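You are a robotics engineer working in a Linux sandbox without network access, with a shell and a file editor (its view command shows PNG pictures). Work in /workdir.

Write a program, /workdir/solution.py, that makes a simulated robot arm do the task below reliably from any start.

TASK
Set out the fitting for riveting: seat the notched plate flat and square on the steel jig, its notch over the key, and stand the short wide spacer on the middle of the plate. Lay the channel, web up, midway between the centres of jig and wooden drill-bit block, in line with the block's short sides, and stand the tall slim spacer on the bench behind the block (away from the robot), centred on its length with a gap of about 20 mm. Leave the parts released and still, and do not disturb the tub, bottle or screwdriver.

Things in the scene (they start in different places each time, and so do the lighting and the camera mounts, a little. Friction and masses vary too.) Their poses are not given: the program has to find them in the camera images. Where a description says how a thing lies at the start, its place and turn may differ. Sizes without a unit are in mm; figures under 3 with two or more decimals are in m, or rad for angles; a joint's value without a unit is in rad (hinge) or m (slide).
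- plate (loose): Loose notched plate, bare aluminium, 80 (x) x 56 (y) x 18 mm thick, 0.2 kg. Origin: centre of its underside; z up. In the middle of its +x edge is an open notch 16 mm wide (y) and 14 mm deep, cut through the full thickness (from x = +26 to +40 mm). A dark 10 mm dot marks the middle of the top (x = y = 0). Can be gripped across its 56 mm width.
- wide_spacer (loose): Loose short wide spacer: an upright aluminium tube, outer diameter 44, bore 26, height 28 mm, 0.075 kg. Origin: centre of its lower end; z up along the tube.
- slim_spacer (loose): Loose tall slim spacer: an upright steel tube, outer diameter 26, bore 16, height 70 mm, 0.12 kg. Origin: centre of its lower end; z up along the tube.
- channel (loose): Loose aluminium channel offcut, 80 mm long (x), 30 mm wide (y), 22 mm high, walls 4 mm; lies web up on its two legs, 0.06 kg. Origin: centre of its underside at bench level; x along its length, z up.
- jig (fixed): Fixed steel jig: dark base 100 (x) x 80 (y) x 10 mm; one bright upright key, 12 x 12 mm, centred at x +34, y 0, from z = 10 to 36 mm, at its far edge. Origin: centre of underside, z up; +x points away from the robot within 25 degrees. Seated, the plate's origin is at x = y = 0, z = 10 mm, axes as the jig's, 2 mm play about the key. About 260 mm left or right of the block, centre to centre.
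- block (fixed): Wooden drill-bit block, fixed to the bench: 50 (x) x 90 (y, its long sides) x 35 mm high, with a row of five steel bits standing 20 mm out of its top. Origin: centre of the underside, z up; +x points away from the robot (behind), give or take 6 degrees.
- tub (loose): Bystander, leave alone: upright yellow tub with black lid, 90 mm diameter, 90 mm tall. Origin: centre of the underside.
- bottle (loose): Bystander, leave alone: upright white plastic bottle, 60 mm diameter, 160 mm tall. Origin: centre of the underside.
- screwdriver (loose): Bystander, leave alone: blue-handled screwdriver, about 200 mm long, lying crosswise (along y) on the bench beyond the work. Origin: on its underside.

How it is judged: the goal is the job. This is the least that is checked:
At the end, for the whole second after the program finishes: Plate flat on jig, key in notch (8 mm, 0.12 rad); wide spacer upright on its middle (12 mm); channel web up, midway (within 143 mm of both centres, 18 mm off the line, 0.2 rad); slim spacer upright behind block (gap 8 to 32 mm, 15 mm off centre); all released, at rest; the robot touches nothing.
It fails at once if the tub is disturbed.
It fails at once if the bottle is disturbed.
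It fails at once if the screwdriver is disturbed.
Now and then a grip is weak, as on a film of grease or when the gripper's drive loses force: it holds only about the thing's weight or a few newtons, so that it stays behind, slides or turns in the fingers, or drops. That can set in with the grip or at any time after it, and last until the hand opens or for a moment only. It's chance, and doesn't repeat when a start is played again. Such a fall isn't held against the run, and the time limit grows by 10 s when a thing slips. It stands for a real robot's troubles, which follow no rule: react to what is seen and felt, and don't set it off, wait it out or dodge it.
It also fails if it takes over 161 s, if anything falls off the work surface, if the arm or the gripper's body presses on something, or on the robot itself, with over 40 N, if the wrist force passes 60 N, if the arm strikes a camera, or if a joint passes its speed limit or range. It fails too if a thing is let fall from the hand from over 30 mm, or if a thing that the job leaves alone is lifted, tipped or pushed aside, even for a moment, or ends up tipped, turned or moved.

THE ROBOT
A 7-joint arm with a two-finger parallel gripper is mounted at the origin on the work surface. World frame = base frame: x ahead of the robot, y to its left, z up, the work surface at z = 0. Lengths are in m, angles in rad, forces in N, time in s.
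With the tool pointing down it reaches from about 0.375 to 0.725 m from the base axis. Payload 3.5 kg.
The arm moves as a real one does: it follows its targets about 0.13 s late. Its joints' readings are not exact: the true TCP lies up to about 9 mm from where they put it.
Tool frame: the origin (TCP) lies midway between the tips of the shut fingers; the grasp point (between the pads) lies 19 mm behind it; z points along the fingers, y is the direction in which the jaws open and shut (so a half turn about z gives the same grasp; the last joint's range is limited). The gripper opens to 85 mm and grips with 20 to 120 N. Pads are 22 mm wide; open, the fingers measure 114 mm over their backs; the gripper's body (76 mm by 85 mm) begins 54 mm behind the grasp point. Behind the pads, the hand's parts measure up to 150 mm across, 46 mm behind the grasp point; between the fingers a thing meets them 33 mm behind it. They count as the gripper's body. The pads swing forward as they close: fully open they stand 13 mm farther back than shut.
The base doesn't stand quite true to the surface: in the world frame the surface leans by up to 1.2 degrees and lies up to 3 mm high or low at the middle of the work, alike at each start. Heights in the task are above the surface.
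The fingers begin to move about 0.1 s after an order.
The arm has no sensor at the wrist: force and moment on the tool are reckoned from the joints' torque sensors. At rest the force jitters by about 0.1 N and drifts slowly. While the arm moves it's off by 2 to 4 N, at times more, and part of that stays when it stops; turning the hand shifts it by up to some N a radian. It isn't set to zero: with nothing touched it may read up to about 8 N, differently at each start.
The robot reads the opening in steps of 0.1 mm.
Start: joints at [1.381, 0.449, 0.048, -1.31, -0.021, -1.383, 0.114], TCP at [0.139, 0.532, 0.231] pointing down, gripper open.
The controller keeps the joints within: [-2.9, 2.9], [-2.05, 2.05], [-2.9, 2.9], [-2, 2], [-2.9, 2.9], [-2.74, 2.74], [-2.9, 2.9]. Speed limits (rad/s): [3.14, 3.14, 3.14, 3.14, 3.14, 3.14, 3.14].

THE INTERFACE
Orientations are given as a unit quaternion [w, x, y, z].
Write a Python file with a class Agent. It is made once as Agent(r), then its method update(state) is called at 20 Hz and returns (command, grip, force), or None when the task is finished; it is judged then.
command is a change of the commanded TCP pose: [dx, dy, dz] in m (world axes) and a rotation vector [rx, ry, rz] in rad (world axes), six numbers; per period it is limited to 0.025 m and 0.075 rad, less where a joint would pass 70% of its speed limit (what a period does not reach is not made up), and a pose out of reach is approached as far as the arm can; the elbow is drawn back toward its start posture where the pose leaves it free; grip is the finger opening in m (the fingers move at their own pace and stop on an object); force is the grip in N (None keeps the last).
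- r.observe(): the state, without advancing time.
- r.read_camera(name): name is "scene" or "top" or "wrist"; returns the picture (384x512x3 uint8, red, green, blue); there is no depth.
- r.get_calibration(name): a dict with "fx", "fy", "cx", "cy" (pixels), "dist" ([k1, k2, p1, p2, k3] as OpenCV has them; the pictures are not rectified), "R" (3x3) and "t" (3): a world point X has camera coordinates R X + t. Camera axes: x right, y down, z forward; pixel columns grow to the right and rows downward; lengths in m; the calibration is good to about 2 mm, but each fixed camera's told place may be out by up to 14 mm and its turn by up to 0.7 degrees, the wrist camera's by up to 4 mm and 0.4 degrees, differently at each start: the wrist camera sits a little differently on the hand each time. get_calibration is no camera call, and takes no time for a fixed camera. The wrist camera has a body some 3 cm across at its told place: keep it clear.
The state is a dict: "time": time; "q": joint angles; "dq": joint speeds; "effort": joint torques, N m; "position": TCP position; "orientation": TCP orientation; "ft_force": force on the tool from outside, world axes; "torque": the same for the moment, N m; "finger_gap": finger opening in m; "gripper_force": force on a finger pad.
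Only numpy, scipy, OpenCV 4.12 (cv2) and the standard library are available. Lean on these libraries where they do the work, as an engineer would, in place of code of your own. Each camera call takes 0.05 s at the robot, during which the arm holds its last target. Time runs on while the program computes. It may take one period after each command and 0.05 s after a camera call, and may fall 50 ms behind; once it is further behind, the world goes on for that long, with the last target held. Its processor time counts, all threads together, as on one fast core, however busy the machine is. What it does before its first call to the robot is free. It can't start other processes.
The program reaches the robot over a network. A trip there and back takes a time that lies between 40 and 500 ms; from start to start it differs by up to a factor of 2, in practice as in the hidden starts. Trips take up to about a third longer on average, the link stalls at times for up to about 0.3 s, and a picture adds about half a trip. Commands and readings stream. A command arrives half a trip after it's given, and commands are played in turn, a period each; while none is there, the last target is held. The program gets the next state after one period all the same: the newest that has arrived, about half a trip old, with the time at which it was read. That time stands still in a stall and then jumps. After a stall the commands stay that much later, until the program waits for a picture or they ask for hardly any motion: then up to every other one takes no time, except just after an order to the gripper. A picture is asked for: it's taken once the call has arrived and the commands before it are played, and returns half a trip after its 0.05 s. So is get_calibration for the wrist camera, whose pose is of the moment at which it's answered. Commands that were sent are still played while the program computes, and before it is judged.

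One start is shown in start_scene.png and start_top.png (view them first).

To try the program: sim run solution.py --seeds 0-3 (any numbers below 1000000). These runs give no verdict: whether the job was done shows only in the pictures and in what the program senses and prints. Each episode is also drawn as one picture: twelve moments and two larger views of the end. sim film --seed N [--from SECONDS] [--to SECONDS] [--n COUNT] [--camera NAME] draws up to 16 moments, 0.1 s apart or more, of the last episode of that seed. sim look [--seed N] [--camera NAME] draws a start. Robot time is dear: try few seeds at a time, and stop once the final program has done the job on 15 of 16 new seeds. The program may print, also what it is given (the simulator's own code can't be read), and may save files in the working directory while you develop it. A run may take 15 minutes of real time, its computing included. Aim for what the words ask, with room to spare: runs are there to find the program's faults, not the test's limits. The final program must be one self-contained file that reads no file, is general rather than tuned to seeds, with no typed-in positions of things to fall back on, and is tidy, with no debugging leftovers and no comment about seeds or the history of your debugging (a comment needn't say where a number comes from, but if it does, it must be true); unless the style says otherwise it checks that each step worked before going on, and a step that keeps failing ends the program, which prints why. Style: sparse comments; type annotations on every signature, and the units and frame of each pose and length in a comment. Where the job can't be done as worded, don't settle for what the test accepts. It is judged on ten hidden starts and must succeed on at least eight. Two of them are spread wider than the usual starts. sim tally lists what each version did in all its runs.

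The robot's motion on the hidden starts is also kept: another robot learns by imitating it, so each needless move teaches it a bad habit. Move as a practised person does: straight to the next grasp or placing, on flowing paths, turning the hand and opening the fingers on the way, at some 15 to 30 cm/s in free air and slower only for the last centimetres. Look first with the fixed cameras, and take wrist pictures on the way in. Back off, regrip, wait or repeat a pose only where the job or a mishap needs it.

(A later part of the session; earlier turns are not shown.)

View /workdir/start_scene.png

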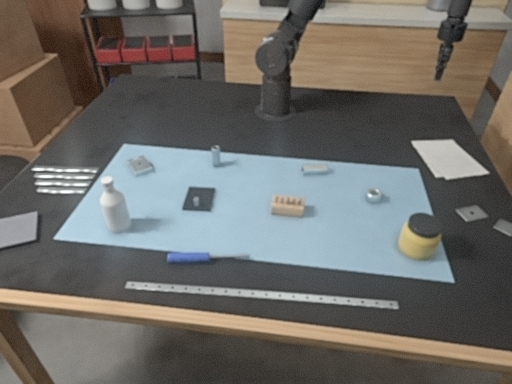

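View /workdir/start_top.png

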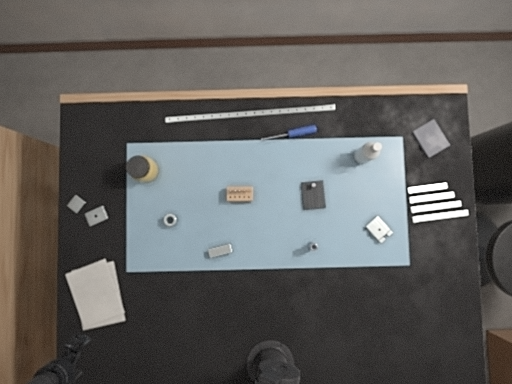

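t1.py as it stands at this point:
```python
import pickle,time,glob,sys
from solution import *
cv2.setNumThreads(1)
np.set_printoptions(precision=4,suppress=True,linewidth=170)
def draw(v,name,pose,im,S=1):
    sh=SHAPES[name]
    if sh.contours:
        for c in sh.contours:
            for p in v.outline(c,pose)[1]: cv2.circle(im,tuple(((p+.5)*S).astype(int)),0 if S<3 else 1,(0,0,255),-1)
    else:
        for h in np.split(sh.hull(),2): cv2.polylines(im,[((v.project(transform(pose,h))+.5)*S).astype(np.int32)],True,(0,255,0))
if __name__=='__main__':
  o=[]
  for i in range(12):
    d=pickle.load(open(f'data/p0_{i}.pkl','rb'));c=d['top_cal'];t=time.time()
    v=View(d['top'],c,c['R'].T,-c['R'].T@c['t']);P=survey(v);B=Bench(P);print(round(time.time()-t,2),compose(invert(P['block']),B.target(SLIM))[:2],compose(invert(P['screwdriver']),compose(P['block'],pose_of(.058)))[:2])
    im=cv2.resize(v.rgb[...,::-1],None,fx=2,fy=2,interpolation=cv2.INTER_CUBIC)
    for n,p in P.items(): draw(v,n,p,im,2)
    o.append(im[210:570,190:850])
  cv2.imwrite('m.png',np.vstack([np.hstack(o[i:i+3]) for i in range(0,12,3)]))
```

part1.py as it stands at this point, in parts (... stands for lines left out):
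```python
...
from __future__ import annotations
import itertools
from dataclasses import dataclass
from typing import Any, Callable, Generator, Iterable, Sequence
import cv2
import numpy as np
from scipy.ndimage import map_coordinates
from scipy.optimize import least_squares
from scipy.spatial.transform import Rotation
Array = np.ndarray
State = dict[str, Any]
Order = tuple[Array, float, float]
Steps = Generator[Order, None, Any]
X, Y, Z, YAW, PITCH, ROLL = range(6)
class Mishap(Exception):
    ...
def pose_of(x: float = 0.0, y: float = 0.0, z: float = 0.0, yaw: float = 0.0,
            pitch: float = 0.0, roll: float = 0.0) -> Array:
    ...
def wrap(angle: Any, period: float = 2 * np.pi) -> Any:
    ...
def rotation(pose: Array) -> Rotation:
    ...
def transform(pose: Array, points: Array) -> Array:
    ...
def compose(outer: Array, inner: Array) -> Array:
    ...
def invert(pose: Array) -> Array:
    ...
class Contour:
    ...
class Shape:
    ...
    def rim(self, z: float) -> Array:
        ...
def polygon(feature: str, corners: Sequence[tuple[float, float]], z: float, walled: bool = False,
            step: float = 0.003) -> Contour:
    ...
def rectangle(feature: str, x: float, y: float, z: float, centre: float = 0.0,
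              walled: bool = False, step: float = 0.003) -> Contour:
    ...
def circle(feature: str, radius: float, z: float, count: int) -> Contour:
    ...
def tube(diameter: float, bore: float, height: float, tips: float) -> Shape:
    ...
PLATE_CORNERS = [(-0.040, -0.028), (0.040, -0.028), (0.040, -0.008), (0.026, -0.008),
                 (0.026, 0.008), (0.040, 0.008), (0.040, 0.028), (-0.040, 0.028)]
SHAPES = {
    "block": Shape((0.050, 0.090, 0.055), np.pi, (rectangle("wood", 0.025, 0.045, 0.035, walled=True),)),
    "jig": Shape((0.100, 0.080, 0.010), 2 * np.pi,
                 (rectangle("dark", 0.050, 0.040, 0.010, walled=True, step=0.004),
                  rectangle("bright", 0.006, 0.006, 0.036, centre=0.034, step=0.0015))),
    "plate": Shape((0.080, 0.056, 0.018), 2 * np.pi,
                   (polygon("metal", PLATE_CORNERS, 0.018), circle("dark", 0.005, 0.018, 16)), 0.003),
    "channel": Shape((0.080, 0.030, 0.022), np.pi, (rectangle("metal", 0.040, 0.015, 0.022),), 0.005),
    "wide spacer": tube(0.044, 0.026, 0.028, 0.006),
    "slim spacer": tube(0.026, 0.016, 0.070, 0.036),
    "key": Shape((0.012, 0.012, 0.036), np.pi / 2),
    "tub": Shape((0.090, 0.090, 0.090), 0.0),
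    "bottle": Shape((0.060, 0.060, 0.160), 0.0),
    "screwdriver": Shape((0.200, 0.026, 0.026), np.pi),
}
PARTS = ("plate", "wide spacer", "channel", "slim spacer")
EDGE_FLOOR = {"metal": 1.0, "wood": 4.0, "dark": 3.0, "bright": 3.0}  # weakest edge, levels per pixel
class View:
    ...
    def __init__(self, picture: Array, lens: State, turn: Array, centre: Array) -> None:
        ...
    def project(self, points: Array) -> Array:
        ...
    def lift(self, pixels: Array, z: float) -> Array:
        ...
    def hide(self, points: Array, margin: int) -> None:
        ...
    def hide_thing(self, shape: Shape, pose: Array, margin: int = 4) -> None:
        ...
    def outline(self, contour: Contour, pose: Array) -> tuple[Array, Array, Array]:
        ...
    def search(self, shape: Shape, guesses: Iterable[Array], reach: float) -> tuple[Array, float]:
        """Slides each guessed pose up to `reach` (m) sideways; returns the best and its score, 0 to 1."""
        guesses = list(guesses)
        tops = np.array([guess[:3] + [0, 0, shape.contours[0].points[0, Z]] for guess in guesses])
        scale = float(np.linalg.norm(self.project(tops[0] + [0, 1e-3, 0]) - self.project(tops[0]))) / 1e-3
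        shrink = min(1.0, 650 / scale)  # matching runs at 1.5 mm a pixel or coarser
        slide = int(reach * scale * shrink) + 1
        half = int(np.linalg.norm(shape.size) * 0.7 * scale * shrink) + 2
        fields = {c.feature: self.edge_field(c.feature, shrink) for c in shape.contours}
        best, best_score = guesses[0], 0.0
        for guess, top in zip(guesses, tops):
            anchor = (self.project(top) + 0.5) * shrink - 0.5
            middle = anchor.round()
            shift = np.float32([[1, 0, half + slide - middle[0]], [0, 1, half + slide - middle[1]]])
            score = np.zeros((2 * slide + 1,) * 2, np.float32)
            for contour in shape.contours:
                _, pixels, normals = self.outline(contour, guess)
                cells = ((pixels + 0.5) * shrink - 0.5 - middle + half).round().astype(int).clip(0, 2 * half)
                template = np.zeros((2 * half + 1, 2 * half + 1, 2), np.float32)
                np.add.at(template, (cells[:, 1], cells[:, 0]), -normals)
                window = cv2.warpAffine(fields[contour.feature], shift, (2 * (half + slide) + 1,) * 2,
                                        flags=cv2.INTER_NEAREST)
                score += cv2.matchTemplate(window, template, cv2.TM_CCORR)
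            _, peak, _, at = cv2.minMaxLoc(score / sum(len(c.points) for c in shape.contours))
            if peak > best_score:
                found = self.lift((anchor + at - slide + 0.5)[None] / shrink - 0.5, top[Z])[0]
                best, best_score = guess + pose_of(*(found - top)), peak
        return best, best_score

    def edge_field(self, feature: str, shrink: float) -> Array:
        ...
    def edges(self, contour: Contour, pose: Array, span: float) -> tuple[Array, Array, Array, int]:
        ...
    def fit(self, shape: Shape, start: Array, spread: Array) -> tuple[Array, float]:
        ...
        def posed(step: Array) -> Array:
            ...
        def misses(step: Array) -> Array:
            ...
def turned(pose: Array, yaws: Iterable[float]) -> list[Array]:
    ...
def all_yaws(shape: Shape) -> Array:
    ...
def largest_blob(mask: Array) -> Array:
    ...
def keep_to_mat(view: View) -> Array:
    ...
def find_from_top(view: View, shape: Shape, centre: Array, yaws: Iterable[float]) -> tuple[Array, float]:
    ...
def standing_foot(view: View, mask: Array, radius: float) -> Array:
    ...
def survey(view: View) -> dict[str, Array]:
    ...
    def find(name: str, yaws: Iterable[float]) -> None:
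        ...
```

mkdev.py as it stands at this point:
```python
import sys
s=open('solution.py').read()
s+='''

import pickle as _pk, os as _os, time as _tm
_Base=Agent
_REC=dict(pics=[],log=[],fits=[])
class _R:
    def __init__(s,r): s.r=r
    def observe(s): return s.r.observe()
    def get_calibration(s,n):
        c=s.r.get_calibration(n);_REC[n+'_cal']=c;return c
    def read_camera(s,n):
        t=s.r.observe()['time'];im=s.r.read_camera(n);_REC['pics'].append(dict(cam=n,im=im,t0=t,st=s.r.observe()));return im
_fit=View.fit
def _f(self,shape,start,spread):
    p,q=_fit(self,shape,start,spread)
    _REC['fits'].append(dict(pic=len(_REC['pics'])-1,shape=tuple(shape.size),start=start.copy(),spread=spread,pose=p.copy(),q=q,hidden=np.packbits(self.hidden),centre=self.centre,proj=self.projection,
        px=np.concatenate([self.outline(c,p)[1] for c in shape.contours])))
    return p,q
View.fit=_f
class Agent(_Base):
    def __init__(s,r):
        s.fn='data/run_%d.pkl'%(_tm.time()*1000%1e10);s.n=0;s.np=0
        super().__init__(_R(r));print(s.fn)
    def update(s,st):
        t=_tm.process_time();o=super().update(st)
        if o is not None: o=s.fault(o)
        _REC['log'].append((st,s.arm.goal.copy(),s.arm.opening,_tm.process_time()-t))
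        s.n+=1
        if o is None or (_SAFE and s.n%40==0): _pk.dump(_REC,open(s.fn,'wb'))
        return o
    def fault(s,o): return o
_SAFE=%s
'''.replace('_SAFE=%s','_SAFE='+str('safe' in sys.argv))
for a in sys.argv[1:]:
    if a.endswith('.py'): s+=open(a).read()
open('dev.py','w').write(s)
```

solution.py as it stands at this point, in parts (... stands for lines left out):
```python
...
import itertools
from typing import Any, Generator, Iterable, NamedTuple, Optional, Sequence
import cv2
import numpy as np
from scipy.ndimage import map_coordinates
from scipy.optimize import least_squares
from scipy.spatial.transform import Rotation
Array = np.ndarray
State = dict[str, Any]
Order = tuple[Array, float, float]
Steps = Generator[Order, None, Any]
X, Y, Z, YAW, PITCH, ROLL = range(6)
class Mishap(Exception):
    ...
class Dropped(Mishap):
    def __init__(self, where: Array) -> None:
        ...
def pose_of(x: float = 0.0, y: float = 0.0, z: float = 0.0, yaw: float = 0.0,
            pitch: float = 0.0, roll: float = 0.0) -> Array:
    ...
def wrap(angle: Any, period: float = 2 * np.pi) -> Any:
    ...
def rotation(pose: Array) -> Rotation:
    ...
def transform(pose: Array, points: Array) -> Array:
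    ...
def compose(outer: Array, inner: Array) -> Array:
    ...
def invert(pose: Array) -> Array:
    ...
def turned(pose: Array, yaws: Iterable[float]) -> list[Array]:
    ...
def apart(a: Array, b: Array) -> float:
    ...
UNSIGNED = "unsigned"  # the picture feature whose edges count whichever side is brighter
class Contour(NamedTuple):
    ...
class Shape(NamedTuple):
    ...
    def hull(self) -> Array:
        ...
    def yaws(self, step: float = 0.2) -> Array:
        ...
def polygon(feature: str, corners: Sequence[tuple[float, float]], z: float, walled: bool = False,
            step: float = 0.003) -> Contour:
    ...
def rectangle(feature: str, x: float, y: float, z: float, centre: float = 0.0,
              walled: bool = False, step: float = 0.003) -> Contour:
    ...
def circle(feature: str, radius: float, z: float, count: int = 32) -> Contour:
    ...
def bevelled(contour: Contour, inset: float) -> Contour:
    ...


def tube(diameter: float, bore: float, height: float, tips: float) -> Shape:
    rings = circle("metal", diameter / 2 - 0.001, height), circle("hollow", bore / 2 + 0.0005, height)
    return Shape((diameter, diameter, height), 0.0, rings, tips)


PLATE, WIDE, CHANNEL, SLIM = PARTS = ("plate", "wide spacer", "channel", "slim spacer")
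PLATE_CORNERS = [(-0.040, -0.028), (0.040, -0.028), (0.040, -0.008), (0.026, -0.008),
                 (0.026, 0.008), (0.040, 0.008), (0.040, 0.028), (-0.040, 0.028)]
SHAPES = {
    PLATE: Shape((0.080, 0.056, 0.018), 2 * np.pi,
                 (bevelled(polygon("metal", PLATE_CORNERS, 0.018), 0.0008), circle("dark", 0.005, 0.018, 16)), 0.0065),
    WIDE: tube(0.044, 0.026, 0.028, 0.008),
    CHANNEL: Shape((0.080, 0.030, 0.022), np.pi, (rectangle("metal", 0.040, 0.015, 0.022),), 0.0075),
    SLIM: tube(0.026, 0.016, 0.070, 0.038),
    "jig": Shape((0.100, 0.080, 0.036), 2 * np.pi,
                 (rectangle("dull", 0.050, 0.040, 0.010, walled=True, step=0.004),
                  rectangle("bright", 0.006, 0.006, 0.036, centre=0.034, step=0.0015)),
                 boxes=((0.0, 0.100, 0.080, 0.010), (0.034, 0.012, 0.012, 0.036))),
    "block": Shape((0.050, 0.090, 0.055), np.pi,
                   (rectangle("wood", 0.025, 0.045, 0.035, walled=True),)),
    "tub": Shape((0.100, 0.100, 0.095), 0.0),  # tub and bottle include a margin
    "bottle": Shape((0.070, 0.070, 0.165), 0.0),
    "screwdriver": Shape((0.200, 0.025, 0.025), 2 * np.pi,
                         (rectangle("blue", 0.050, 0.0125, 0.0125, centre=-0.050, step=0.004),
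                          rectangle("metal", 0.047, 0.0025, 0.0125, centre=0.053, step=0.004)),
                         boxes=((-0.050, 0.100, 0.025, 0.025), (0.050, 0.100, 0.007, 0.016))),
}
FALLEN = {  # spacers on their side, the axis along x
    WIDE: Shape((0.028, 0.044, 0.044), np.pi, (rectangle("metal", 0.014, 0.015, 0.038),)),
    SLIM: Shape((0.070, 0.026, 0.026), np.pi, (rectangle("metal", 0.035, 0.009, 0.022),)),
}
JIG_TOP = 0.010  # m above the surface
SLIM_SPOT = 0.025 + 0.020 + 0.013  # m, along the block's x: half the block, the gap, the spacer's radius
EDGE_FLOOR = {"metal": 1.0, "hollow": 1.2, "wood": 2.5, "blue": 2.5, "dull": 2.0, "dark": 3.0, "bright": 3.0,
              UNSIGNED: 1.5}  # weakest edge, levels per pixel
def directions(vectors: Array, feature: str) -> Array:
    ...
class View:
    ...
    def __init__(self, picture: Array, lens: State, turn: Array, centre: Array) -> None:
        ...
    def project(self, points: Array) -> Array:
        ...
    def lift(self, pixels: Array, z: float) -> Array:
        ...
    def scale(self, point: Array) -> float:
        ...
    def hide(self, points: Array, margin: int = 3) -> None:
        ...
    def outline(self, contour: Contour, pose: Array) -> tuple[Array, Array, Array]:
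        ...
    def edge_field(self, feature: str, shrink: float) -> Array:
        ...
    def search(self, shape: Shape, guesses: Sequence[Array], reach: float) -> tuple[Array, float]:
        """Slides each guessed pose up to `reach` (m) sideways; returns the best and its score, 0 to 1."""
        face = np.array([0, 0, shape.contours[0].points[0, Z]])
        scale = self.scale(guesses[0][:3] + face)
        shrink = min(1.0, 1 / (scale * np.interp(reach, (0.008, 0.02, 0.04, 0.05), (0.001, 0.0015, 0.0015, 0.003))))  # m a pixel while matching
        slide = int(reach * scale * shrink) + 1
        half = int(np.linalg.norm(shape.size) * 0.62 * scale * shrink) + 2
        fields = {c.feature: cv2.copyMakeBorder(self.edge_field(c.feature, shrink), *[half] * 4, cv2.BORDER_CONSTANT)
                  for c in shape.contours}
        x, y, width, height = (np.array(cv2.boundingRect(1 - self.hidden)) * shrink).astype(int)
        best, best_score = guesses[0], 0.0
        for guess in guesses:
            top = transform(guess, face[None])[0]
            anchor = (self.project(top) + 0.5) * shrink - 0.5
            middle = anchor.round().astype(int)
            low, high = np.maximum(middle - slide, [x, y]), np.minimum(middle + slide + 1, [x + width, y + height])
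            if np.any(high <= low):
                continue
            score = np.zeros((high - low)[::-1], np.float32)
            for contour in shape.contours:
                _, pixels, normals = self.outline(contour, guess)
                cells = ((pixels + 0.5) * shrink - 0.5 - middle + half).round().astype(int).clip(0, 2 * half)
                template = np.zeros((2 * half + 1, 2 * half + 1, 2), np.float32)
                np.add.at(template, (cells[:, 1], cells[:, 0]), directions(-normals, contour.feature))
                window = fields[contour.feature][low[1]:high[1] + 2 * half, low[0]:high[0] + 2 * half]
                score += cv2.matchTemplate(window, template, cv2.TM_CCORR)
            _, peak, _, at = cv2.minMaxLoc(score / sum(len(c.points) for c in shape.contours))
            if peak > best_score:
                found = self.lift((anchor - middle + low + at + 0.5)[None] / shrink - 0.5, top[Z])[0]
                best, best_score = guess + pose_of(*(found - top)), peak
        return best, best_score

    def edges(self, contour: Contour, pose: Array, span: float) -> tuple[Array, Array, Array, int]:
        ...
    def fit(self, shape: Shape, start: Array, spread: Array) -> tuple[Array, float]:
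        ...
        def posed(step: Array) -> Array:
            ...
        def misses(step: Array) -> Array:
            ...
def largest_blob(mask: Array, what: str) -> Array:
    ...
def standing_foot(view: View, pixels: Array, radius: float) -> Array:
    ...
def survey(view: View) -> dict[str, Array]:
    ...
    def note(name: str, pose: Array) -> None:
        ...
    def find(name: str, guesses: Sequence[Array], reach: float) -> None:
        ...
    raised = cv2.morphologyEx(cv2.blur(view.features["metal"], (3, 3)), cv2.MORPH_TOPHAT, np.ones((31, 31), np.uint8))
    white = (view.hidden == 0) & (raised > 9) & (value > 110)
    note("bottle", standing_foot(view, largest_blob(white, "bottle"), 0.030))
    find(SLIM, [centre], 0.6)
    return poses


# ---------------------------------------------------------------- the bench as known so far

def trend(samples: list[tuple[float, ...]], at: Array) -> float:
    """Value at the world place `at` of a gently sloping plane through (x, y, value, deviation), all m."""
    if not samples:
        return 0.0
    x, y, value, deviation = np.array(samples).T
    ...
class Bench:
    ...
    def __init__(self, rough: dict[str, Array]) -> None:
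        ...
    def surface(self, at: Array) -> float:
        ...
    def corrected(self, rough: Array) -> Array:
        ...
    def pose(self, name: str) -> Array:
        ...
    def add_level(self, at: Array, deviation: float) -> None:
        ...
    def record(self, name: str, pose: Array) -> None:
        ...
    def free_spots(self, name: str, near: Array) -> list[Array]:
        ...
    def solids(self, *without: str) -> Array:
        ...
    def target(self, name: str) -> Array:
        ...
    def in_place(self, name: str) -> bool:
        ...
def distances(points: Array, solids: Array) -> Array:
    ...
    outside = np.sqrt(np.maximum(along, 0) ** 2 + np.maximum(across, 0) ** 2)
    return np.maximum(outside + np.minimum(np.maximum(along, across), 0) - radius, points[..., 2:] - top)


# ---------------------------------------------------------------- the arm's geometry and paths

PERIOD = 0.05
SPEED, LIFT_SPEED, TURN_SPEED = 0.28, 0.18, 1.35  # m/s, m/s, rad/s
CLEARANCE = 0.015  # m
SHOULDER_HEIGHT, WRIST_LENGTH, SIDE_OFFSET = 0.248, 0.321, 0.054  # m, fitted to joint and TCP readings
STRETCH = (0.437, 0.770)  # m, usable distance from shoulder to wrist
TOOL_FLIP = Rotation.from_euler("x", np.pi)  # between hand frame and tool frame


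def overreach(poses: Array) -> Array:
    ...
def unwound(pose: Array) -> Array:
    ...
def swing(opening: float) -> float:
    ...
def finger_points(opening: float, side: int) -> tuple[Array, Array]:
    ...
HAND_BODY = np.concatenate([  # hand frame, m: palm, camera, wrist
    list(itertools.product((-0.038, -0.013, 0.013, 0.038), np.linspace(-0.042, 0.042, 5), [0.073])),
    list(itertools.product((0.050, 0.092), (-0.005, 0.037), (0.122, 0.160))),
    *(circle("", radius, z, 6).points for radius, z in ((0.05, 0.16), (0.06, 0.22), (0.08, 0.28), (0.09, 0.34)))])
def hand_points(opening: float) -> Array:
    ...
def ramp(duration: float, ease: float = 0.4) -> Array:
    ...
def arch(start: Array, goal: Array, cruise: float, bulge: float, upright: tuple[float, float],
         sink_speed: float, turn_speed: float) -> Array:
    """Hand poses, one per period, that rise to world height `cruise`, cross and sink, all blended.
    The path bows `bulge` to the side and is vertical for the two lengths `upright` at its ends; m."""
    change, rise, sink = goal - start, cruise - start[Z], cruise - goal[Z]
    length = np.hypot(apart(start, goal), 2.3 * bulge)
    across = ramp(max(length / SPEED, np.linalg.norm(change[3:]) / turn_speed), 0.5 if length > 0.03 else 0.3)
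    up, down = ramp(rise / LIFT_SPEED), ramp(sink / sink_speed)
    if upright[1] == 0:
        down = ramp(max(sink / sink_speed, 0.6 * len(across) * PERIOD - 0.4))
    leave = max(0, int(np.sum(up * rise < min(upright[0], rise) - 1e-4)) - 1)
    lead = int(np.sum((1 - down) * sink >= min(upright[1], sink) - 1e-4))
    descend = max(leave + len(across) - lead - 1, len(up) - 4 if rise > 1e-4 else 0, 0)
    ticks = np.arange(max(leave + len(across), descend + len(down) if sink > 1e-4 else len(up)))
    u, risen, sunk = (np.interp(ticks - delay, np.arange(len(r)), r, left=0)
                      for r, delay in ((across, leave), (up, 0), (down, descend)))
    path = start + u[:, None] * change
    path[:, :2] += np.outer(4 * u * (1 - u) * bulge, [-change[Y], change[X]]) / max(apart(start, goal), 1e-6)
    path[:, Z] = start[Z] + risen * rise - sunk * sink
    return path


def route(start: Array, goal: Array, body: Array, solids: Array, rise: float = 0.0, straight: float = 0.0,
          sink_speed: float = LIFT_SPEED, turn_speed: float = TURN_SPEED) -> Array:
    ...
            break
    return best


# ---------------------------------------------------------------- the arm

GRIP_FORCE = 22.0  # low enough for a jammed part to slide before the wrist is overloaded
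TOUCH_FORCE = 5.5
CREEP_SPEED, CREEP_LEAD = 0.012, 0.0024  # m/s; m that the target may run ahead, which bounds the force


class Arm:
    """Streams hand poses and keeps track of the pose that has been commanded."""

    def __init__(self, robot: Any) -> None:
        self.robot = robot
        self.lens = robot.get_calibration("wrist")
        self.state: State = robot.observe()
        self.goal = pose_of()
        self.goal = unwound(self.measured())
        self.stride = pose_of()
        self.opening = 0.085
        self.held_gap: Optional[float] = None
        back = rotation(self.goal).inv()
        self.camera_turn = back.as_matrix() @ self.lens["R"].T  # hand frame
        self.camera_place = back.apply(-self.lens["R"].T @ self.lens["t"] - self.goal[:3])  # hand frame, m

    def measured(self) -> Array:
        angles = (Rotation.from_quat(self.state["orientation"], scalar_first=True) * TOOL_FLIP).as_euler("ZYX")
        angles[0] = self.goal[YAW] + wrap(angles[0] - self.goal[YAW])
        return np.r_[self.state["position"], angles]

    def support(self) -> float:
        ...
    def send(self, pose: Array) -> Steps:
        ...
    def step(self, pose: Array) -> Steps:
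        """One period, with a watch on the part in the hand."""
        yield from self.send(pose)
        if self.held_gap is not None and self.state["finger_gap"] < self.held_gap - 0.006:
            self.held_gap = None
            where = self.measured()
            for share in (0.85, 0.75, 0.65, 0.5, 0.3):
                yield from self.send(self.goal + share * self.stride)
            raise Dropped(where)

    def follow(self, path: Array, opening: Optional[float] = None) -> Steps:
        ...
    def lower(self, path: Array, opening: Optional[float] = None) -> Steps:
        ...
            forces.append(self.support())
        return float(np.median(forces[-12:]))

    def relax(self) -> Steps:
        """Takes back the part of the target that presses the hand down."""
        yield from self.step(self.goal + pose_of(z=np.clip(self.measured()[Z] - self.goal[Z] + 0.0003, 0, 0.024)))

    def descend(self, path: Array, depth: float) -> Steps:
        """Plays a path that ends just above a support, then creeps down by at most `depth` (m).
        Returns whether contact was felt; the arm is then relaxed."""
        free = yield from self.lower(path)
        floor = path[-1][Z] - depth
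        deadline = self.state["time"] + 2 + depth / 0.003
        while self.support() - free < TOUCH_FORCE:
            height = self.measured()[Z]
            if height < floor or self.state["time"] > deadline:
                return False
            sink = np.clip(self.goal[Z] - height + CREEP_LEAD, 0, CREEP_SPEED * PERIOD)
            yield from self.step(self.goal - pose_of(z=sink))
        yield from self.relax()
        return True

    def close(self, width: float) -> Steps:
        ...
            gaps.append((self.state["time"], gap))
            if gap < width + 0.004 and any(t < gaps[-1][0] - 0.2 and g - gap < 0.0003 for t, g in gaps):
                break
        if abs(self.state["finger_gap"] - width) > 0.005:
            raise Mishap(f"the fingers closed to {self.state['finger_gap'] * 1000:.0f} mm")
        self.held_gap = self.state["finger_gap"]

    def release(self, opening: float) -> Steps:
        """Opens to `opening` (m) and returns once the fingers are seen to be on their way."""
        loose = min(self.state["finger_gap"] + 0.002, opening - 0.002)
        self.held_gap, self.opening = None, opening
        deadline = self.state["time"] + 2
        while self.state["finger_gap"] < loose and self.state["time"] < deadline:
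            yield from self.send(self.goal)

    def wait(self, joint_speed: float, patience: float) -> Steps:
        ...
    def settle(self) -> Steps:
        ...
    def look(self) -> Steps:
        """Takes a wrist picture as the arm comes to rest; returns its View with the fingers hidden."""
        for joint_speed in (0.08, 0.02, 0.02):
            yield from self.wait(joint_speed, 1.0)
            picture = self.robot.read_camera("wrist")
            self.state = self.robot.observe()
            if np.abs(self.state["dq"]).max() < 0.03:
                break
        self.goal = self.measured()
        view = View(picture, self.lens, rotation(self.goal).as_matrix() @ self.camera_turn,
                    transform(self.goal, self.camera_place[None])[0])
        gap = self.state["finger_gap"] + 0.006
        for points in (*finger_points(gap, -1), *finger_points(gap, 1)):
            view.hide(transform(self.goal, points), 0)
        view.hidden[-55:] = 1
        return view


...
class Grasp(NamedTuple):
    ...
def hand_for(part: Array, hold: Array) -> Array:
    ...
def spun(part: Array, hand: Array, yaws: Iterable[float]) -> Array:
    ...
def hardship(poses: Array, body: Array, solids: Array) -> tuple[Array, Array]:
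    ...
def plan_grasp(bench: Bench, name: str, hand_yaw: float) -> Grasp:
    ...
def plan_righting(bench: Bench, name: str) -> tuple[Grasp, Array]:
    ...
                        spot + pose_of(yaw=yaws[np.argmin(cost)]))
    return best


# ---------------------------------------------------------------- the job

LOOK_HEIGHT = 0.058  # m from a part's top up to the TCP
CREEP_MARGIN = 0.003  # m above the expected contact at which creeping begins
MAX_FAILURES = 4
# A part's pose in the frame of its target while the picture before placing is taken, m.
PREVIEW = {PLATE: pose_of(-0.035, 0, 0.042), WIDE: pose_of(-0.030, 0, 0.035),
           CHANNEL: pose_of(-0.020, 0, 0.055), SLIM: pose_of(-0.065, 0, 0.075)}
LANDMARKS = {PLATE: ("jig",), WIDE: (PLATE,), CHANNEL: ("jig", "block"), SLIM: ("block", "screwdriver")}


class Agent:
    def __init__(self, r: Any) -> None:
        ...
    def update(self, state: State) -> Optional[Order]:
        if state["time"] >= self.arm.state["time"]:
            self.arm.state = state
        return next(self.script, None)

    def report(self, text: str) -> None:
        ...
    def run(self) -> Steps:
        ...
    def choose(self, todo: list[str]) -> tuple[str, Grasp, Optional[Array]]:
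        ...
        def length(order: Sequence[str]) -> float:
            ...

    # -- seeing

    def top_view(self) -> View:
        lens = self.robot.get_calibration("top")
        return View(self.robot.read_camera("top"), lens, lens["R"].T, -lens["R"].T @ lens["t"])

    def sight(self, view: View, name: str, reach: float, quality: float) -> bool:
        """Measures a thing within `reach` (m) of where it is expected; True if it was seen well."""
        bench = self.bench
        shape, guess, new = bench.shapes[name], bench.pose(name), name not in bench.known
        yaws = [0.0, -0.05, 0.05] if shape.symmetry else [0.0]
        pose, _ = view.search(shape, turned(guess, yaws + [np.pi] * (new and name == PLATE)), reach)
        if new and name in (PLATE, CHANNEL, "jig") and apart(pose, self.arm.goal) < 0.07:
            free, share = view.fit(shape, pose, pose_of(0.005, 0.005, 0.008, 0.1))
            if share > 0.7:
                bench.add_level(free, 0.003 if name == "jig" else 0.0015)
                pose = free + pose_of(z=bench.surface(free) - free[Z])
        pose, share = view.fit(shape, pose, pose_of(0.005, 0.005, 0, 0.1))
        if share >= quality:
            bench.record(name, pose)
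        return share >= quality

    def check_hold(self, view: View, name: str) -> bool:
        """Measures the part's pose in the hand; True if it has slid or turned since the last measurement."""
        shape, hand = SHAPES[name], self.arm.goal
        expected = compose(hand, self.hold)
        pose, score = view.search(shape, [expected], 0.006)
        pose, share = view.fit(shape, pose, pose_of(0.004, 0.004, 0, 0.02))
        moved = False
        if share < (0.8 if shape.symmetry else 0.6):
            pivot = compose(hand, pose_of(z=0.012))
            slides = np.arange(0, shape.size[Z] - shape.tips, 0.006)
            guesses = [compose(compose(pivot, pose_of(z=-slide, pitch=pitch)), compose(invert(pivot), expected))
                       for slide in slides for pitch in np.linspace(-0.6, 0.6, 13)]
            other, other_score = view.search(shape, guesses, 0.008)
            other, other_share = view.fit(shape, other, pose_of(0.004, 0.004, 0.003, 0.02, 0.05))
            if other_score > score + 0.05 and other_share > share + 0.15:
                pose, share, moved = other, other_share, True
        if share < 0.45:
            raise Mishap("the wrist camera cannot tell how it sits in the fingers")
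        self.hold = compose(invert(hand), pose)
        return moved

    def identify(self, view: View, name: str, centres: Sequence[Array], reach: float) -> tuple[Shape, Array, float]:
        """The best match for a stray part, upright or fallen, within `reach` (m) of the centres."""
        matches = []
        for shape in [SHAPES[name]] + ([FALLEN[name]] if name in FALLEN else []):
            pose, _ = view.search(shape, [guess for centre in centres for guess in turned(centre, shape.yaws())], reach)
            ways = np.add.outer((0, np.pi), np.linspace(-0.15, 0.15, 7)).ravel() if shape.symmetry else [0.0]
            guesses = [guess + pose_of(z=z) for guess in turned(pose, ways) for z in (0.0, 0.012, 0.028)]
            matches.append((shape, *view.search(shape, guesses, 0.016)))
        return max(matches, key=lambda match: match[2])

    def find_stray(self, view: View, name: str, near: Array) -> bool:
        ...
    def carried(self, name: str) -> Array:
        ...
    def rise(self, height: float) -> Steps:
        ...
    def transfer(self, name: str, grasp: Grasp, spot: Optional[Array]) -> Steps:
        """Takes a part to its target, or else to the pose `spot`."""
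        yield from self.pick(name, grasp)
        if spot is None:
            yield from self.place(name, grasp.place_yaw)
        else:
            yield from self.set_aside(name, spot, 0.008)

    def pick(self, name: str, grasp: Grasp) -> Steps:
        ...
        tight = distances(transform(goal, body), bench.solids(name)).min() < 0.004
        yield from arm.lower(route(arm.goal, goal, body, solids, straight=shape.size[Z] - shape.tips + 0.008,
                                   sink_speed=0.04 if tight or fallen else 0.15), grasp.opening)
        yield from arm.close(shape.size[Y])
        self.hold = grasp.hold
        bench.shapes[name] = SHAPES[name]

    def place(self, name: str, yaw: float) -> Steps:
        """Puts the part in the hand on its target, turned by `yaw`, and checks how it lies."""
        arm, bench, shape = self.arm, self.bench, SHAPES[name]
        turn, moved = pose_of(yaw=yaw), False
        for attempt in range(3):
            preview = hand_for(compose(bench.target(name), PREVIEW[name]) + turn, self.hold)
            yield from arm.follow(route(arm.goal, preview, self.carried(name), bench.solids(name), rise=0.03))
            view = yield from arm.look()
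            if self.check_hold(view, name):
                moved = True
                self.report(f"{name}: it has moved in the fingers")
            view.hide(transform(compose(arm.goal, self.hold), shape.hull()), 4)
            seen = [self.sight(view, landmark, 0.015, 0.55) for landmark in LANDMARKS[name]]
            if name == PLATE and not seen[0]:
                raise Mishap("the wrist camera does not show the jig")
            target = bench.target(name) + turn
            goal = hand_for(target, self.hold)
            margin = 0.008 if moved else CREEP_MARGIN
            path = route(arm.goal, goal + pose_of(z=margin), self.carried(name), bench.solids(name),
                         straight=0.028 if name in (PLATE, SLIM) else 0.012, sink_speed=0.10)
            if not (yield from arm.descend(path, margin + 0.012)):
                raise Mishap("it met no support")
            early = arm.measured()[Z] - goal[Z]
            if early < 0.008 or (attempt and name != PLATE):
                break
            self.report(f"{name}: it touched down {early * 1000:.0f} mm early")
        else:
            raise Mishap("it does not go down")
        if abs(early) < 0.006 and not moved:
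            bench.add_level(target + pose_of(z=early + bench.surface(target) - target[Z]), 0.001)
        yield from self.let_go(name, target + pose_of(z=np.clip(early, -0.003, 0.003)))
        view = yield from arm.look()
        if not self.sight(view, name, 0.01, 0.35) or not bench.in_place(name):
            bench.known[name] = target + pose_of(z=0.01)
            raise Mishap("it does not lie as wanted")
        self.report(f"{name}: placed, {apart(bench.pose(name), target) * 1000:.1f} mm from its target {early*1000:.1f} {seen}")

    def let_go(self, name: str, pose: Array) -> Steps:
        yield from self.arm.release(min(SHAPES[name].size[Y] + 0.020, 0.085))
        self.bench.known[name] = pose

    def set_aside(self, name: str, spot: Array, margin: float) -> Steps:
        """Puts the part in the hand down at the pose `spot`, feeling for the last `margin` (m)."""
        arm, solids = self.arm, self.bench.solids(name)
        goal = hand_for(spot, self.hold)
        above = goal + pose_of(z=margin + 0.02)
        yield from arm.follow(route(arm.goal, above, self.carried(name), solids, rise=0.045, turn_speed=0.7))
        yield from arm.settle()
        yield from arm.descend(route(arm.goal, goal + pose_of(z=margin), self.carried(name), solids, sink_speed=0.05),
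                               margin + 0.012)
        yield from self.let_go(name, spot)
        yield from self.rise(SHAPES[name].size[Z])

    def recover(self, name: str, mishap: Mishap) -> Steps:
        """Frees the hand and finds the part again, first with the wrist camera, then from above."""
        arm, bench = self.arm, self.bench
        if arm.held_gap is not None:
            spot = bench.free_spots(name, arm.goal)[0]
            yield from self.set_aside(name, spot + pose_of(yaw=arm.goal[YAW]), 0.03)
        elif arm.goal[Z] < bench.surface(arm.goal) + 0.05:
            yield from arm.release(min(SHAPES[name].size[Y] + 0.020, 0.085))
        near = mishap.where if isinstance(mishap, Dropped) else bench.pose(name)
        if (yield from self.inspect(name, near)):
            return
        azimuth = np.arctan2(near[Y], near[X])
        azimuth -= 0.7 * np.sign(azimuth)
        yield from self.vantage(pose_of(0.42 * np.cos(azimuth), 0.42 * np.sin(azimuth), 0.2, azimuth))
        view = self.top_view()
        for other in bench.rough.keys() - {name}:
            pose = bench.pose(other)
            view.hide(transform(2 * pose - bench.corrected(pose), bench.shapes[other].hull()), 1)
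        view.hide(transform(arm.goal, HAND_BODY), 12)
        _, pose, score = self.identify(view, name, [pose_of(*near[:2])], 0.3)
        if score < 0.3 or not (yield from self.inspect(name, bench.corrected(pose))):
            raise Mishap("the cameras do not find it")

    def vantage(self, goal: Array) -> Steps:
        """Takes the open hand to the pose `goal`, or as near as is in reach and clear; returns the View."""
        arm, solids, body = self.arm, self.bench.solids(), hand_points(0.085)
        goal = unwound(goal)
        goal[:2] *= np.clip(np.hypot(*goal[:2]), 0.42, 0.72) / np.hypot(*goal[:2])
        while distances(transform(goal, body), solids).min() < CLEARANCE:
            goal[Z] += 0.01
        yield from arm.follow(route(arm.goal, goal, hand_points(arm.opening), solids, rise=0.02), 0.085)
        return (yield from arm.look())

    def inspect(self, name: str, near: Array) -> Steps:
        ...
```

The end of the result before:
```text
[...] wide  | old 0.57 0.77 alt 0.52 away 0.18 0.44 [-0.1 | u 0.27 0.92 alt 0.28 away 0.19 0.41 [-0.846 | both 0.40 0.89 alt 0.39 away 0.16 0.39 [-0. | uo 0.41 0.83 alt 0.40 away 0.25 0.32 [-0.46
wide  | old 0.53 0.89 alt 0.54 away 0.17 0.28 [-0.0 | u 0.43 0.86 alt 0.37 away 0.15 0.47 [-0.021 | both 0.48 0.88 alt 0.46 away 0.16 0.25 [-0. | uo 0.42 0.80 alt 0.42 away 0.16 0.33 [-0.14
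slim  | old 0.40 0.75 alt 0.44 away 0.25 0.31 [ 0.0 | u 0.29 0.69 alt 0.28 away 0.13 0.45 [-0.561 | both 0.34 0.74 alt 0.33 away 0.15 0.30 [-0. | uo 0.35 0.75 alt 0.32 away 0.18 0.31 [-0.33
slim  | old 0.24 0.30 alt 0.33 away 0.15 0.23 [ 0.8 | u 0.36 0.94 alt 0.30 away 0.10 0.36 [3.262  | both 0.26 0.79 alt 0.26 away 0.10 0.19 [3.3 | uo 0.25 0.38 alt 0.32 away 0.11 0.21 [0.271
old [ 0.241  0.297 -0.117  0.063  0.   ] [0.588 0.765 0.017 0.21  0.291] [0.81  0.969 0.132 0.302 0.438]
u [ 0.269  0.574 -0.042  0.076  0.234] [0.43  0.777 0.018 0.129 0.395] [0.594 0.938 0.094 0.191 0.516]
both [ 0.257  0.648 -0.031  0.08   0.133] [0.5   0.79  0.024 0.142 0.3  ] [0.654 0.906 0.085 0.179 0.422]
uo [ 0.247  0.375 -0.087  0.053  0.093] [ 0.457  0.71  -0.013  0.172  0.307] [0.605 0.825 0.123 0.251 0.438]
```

```bash
cd /workdir; python3 - <<'E'
exec(open('ed.py').read())
rep('''PLATE, WIDE, CHANNEL, SLIM = PARTS''','''def close_up(shape: Shape) -> Shape:
    """A part as it shows between the fingers, +x toward the camera. There a tube's end lies in shadow,
    so its edges also count whichever side is brighter, as does the front of its foot."""
    if shape.symmetry:
        return shape
    rings = tuple(bevelled(ring, inset)._replace(feature=UNSIGNED) for ring, inset in zip(shape.contours, (-5e-4, 2e-4)))
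    foot = circle(UNSIGNED, shape.size[X] / 2, 0.0, 64)
    front = foot.normals[:, X] > 0.3
    return shape._replace(contours=(*shape.contours, *rings, Contour(UNSIGNED, foot.points[front], foot.normals[front])))


PLATE, WIDE, CHANNEL, SLIM = PARTS''')
rep('0.028, 0.008)','0.028, 0.011)')
rep('''rectangle("dull", 0.050, 0.040,''','''rectangle("dull", 0.0498, 0.0398,''')
rep('''(rectangle("wood", 0.025, 0.045, 0.035, walled=True),)''','''(bevelled(rectangle("wood", 0.025, 0.045, 0.035, walled=True), 0.0005),)''')
rep('''        half = int(np.linalg.norm(shape.size) * 0.62 * scale * shrink) + 2
''','''        half = int(np.linalg.norm(shape.size) * 0.7 * scale * shrink) + 2
''')
rep('''# ---------------------------------------------------------------- the bench as known so far''','''def measure_hold(view: View, shape: Shape, hand: Array, hold: Array) -> tuple[Array, bool]:
    """The held part's pose in the hand frame, starting from `hold`, and whether it has slid or turned."""
    shape, back, flat = close_up(shape), invert(hand), pose_of(0.004, 0.004, 0, 0.02)
    pose, share = view.fit(shape, view.search(shape, [compose(hand, hold)], 0.007)[0], flat)
    seen = compose(back, pose)
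    if share > (0.75 if shape.symmetry else 0.6) and abs(seen[X] - hold[X]) < 0.0025:
        return seen, False
    pivot = pose_of(z=0.012)  # hand frame: the middle of the pads' contact
    hung = compose(invert(pivot), hold + pose_of(y=seen[Y] - hold[Y]))
    slides = np.arange(0, shape.size[Z] - shape.tips, 0.004)
    guesses = [compose(hand, compose(pivot + pose_of(z=-slide, pitch=pitch), hung))
               for slide in slides for pitch in np.linspace(-0.6, 0.6, 13)]
    other, other_share = view.fit(shape, view.search(shape, guesses, 0.002)[0], pose_of(0.002, 0.003, 0.002, 0.02, 0.04))
    if max(share, other_share) < 0.5:
        raise Mishap("the wrist camera cannot tell how it sits in the fingers")
    if other_share > share + 0.1 or (abs(seen[X] - hold[X]) > 0.0025 and other_share > share - 0.1):
        return compose(back, other), True
    return seen, False


# ---------------------------------------------------------------- the bench as known so far''')
a=s.index("    def check_hold(");b=s.index("    def identify(")
s=s[:a]+s[b:]
# arm
rep('''        self.stride = pose_of()
''','''        self.stride = pose_of()
        self.speed = 0.0  # m/s, of the TCP and, by its turning, of the hand's rim
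''')
rep('''    def measured(self)''','''    def take(self, state: State) -> None:
        elapsed = state["time"] - self.state["time"]
        if elapsed > 0:
            before, self.state = self.measured(), state
            self.speed = float(np.linalg.norm((self.measured() - before) * LEVER)) / elapsed

    def measured(self)''')
rep('''TOUCH_FORCE = 5.5
''','''TOUCH_FORCE = 5.5
LEVER = np.array([1, 1, 1, 0.15, 0.15, 0.15])  # turns a change of pose into m
''')
rep('''        if state["time"] >= self.arm.state["time"]:
            self.arm.state = state
''','''        self.arm.take(state)
''')
rep('''< self.held_gap - 0.006:
            self.held_gap = None
            where = self.measured()
            for share in (0.85, 0.75, 0.65, 0.5, 0.3):
                yield from self.send(self.goal + share * self.stride)
''','''< self.held_gap - 0.004:
            self.opening, self.held_gap = min(self.held_gap + 0.020, 0.085), None
            where, stride = self.measured(), self.stride
            if stride[Z] < 0:  # the fingers must not come down on the fallen part
                stride[Z] = 0
                yield from self.send(self.goal + stride + pose_of(z=np.clip(where[Z] - self.goal[Z], 0, 0.02)))
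            for share in (0.85, 0.6, 0.35, 0.15):
                yield from self.send(self.goal + share * stride)
''')
a=s.index("    def descend(");b=s.index("    def release(")
s=s[:a]+'''    def descend(self, path: Array, gentle: float, depth: float) -> Steps:
        """Plays a path that ends above a support, goes on gently by `gentle` and then feels its way
        for at most `depth` (both m). Returns whether contact was felt; the arm is then relaxed."""
        drop = np.r_[np.arange(0, gentle, GENTLE_SPEED * PERIOD), gentle]
        drop = np.r_[np.zeros(max(len(path) - 3, 0)), drop, [gentle] * max(3 - len(drop), 0)]
        path = path[np.minimum(np.arange(len(drop)), len(path) - 1)] - drop[:, None] * pose_of(z=1)
        free = yield from self.lower(path)
        end = self.goal[Z]
        deadline = self.state["time"] + 2 + depth / 0.003
        while self.support() - free < TOUCH_FORCE:
            height = min(self.measured()[Z], end)
            if height < path[-1][Z] - depth or self.state["time"] > deadline:
                return False
            sink = np.clip(self.goal[Z] - height + CREEP_LEAD, 0, CREEP_SPEED * PERIOD)
            yield from self.step(self.goal - pose_of(z=sink))
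        yield from self.relax()
        return True

    def close(self, width: float) -> Steps:
        """Grips a part `width` (m) wide; a grip that feels weak is taken again."""
        for _ in range(3):
            self.opening, history = 0.0, []
            deadline = self.state["time"] + 2.5
            while self.state["time"] < deadline and self.state["finger_gap"] > width - 0.006:
                yield from self.send(self.goal)
                now, gap = self.state["time"], self.state["finger_gap"]
                history.append((now, gap))
                stopped = any(then < now - 0.15 and before - gap < 0.0003 for then, before in history)
                if gap < width + 0.003 and (stopped or self.state["gripper_force"] > 0.6 * GRIP_FORCE):
                    break
            if abs(self.state["finger_gap"] - width) > 0.005:
                raise Mishap(f"the fingers closed to {self.state['finger_gap'] * 1000:.0f} mm")
            if self.state["gripper_force"] > 0.4 * GRIP_FORCE:
                self.held_gap = self.state["finger_gap"]
                return
            yield from self.release(width + 0.008)
        raise Mishap("the grip stays weak")

'''+s[b:]
a=s.index("    def wait(");b=s.index("        gap = self.state[\"finger_gap\"] + 0.006")
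s=s[:a]+'''    def wait(self, speed: float) -> Steps:
        """Holds until the hand is near its target and slower than `speed` (m/s), or for a second."""
        deadline = self.state["time"] + 1.0
        while self.state["time"] < deadline and (
                self.speed > speed or np.linalg.norm((self.measured() - self.goal) * LEVER) > 0.008):
            yield from self.step(self.goal)

    def align(self) -> None:
        """Draws the commanded pose to the measured one, as the controller drops what it cannot reach."""
        error = self.measured() - self.goal
        self.goal = self.goal + error * (1.0 if np.linalg.norm(error * LEVER) > 0.0015 else 0.5)

    def settle(self) -> Steps:
        yield from self.wait(0.004)
        self.align()

    def look(self) -> Steps:
        """Takes a wrist picture as the hand comes to rest; returns its View with the fingers hidden."""
        for _ in range(3):
            yield from self.wait(0.025)
            before = self.measured()
            picture = self.robot.read_camera("wrist")
            self.take(self.robot.observe())
            if np.linalg.norm((self.measured() - before) * LEVER) < 0.004:
                break
        self.align()
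        hand = self.measured()
        view = View(picture, self.lens, rotation(hand).as_matrix() @ self.camera_turn,
                    transform(hand, self.camera_place[None])[0])
'''+s[b:]
rep('''            view.hide(transform(self.goal, points), 0)
        view.hidden[-55:] = 1''','''            view.hide(transform(hand, points), 0)
        view.hidden[-70:] = 1  # the palm''')
rep('''CREEP_SPEED, CREEP_LEAD''','''GENTLE_SPEED = 0.018  # m/s
CREEP_SPEED, CREEP_LEAD''')
rep('''    across = ramp(max(length / SPEED, np.linalg.norm(change[3:]) / turn_speed), 0.5 if length > 0.03 else 0.3)
''','''    speed = np.interp(length, (0.03, 0.15), (0.09, SPEED))
    across = ramp(max(length / speed, np.linalg.norm(change[3:]) / turn_speed), 0.5 if length > 0.04 else 0.35)
''')
rep('''SPEED, LIFT_SPEED, TURN_SPEED = 0.28''','''SPEED, LIFT_SPEED, TURN_SPEED = 0.27''')
# job
rep('''CREEP_MARGIN = 0.003  # m above the expected contact at which creeping begins''','''GENTLE_FROM, CREEP_FROM = 0.013, 0.0035  # m above the expected contact''')
rep("PLATE: pose_of(-0.035, 0, 0.042)","PLATE: pose_of(-0.028, 0, 0.048)")
rep('''    def sight(self, view: View, name: str, reach: float, quality: float) -> bool:
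        """Measures a thing within `reach` (m) of where it is expected; True if it was seen well."""
        bench = self.bench
        shape, guess, new = bench.shapes[name], bench.pose(name), name not in bench.known
''','''    def sight(self, view: View, name: str, reach: float, quality: float, shape: Optional[Shape] = None) -> bool:
        """Measures a thing within `reach` (m) of where it is expected; True if it was seen well."""
        bench = self.bench
        shape, guess, new = shape or bench.shapes[name], bench.pose(name), name not in bench.known
''')
rep('''        if new and name in (PLATE, CHANNEL, "jig") and apart(pose, self.arm.goal) < 0.07:''','''        if (name == "jig" or new and name in (PLATE, CHANNEL)) and apart(pose, self.arm.goal) < 0.07:''')
a=s.index("    def place(");b=s.index("    def vantage(")
s=s[:a]+'''    def place(self, name: str, yaw: float) -> Steps:
        """Puts the part in the hand on its target, turned by `yaw`, and checks how it lies."""
        arm, bench, shape = self.arm, self.bench, SHAPES[name]
        turn, gripped = pose_of(yaw=yaw), self.hold
        for attempt in range(3):
            preview = hand_for(compose(bench.target(name), PREVIEW[name]) + turn, self.hold)
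            yield from arm.follow(route(arm.goal, preview, self.carried(name), bench.solids(name), rise=0.03))
            view = yield from arm.look()
            self.hold, moved = measure_hold(view, shape, arm.measured(), self.hold)
            if moved:
                self.report(f"{name}: it has moved in the fingers {((self.hold-gripped)*1000).round()}")
            view.hide(transform(compose(arm.measured(), self.hold), shape.hull()), 4)
            seen = [self.sight(view, landmark, 0.015, 0.5) for landmark in LANDMARKS[name]]
            if name == PLATE and not seen[0]:
                raise Mishap("the wrist camera does not show the jig")
            target = bench.target(name) + turn
            goal = hand_for(target, self.hold)
            if abs(self.hold[PITCH] - gripped[PITCH]) > 0.25 or overreach(goal) > 0.008:
                raise Mishap("it has turned too far in the fingers")
            path = route(arm.goal, goal + pose_of(z=GENTLE_FROM), self.carried(name), bench.solids(name),
                         straight=0.020 if name in (PLATE, SLIM) else 0.003, sink_speed=0.08 if name == PLATE else 0.12)
            if not (yield from arm.descend(path, GENTLE_FROM - CREEP_FROM, 0.018)):
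                raise Mishap("it met no support")
            early = arm.measured()[Z] - goal[Z]
            if early < 0.012 or (attempt and name != PLATE):
                break
            self.report(f"{name}: it touched down {early * 1000:.0f} mm early")
        else:
            raise Mishap("it does not go down")
        if abs(early) < 0.004 and not moved:
            bench.add_level(target + pose_of(z=early + bench.surface(target) - target[Z]), 0.0012)
        yield from self.let_go(name, bench.target(name) + turn)
        view = yield from arm.look()
        if not self.sight(view, name, 0.008, 0.5, close_up(shape)) or not bench.in_place(name):
            raise Mishap("it does not lie as wanted")
        self.report(f"{name}: placed, {apart(bench.pose(name), target) * 1000:.1f} mm from its target {early*1000:.1f} {seen}")

    def let_go(self, name: str, pose: Array) -> Steps:
        yield from self.arm.release(min(SHAPES[name].size[Y] + 0.020, 0.085))
        self.bench.known[name] = pose

    def set_aside(self, name: str, goal: Array, doubt: float) -> Steps:
        """Puts the part down on the mat with the hand at the pose `goal`, but for its height,
        and feels for the last `doubt` (m)."""
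        arm, bench, body = self.arm, self.bench, self.carried(name)
        goal = goal + pose_of(z=bench.surface(goal) - transform(goal, body)[:, Z].min())
        above = goal + pose_of(z=doubt + 0.02)
        yield from arm.follow(route(arm.goal, above, body, bench.solids(name), rise=0.045, turn_speed=0.7))
        yield from arm.settle()
        path = route(arm.goal, goal + pose_of(z=doubt), body, bench.solids(name), sink_speed=0.06)
        yield from arm.descend(path, doubt - CREEP_FROM, 0.018)
        part = compose(goal, self.hold)
        yield from self.let_go(name, pose_of(*part[:2], bench.surface(part), part[YAW]))
        yield from self.rise(SHAPES[name].size[Z])

    def recover(self, name: str, mishap: Mishap) -> Steps:
        """Frees the hand and finds the part again, first with the wrist camera, then from above."""
        arm, bench = self.arm, self.bench
        if arm.held_gap is not None:
            spot = bench.free_spots(name, arm.goal)[0]
            yield from self.set_aside(name, unwound(spot + pose_of(yaw=arm.goal[YAW])), 0.03)
        elif arm.opening == 0:
            yield from arm.release(min(SHAPES[name].size[Y] + 0.020, 0.085))
        near = mishap.where if isinstance(mishap, Dropped) else bench.pose(name)
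        if (yield from self.inspect(name, near)):
            return
        azimuth = np.arctan2(near[Y], near[X])
        azimuth -= 0.7 * np.sign(azimuth)
        yield from self.vantage(pose_of(0.42 * np.cos(azimuth), 0.42 * np.sin(azimuth), 0.2, azimuth))
        view = self.top_view()
        for other in bench.rough.keys() - {name}:
            pose = bench.pose(other)
            view.hide(transform(2 * pose - bench.corrected(pose), bench.shapes[other].hull()), 1)
        view.hide(transform(arm.goal, HAND_BODY), 12)
        _, pose, score = self.identify(view, name, [pose_of(*near[:2])], 0.3)
        if score < 0.3 or not (yield from self.inspect(name, bench.corrected(pose))):
            raise Mishap("the cameras do not find it")

'''+s[b:]
rep("yield from self.set_aside(name, spot, 0.008)","yield from self.set_aside(name, hand_for(spot, self.hold), GENTLE_FROM)")
save()
m=open('mkdev.py').read()
m=m.replace("View.fit=_f\n","""View.fit=_f
_mh=measure_hold
def measure_hold(view,shape,hand,hold):
    _REC.setdefault('holds',[]).append(dict(pic=len(_REC['pics'])-1,shape=tuple(shape.size),hand=hand,hold=hold,hidden=np.packbits(view.hidden),centre=view.centre,proj=view.projection))
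    return _mh(view,shape,hand,hold)
""")
open('mkdev.py','w').write(m)
E
python3 t1.py | cut -c1-5 | xargs; python3 mkdev.py; sim run dev.py --seeds 5-7; sim run dev.py --seeds 0-0
```

```text
0.81 0.61 0.58 0.54 0.51 0.55 0.54 0.52 0.52 0.52 0.53 0.58
seed 5: ran (40.41 s, 0.88 s of it while the program computed)
  peaks (forces smoothed over 0.04 s; joint_speed as a share of its limit): {'wrist_N': 16.86, 'joint_speed': 0.35}
  printed:
    data/run_9217063790.pkl
      10.8 s  channel: placed, 1.9 mm from its target -1.6 [True, True]
      18.7 s  slim spacer: placed, 0.2 mm from its target -1.2 [True, False]
      27.3 s  plate: it touched down 20 mm early
      28.4 s  plate: it has moved in the fingers [   1.   -1.    2.   -6. -123.    0.]
      31.2 s  plate: placed, 1.3 mm from its target 0.3 [True]
      38.3 s  wide spacer: placed, 0.2 mm from its target 0.4 [True]
      38.3 s  all four parts are in place
seed 6: ran (40.08 s, 0.58 s of it while the program computed)
  peaks (forces smoothed over 0.04 s; joint_speed as a share of its limit): {'wrist_N': 12.98, 'joint_speed': 0.42}
  printed:
    data/run_9217063998.pkl
       9.5 s  channel: placed, 0.4 mm from its target -0.6 [True, True]
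      19.8 s  plate: placed, 1.0 mm from its target -1.4 [True]
      27.4 s  wide spacer: placed, 1.0 mm from its target -1.9 [True]
      38.0 s  slim spacer: placed, 2.9 mm from its target -4.8 [True, True]
      38.0 s  all four parts are in place
seed 7: ran (36.6 s, 0.42 s of it while the program computed)
  peaks (forces smoothed over 0.04 s; joint_speed as a share of its limit): {'wrist_N': 15.6, 'joint_speed': 0.27}
  printed:
    data/run_9217063776.pkl
       8.8 s  plate: placed, 0.5 mm from its target -0.1 [True]
      16.9 s  wide spacer: placed, 0.8 mm from its target -2.1 [True]
      24.5 s  channel: placed, 0.4 mm from its target 0.9 [True, True]
      34.5 s  slim spacer: placed, 1.5 mm from its target 1.3 [True, False]
      34.5 s  all four parts are in place
seed 5 drawn, picture: /workdir/pics/film_23_5.png
seed 6 drawn, picture: /workdir/pics/film_23_6.png
seed 7 drawn, picture: /workdir/pics/film_23_7.png
3 run
seed 0: ran (46.53 s, 0.5 s of it while the program computed)
  peaks (forces smoothed over 0.04 s; joint_speed as a share of its limit): {'wrist_N': 19.16, 'joint_speed': 0.45}
  printed:
    data/run_9217122543.pkl
      14.6 s  plate: placed, 1.0 mm from its target 1.3 [True]
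      25.4 s  slim spacer: placed, 1.7 mm from its target -3.1 [True, True]
      35.5 s  wide spacer: placed, 1.0 mm from its target -6.6 [True]
      44.4 s  channel: placed, 1.0 mm from its target -0.7 [True, True]
      44.4 s  all four parts are in place
seed 0 drawn, picture: /workdir/pics/film_24_0.png
1 run
```

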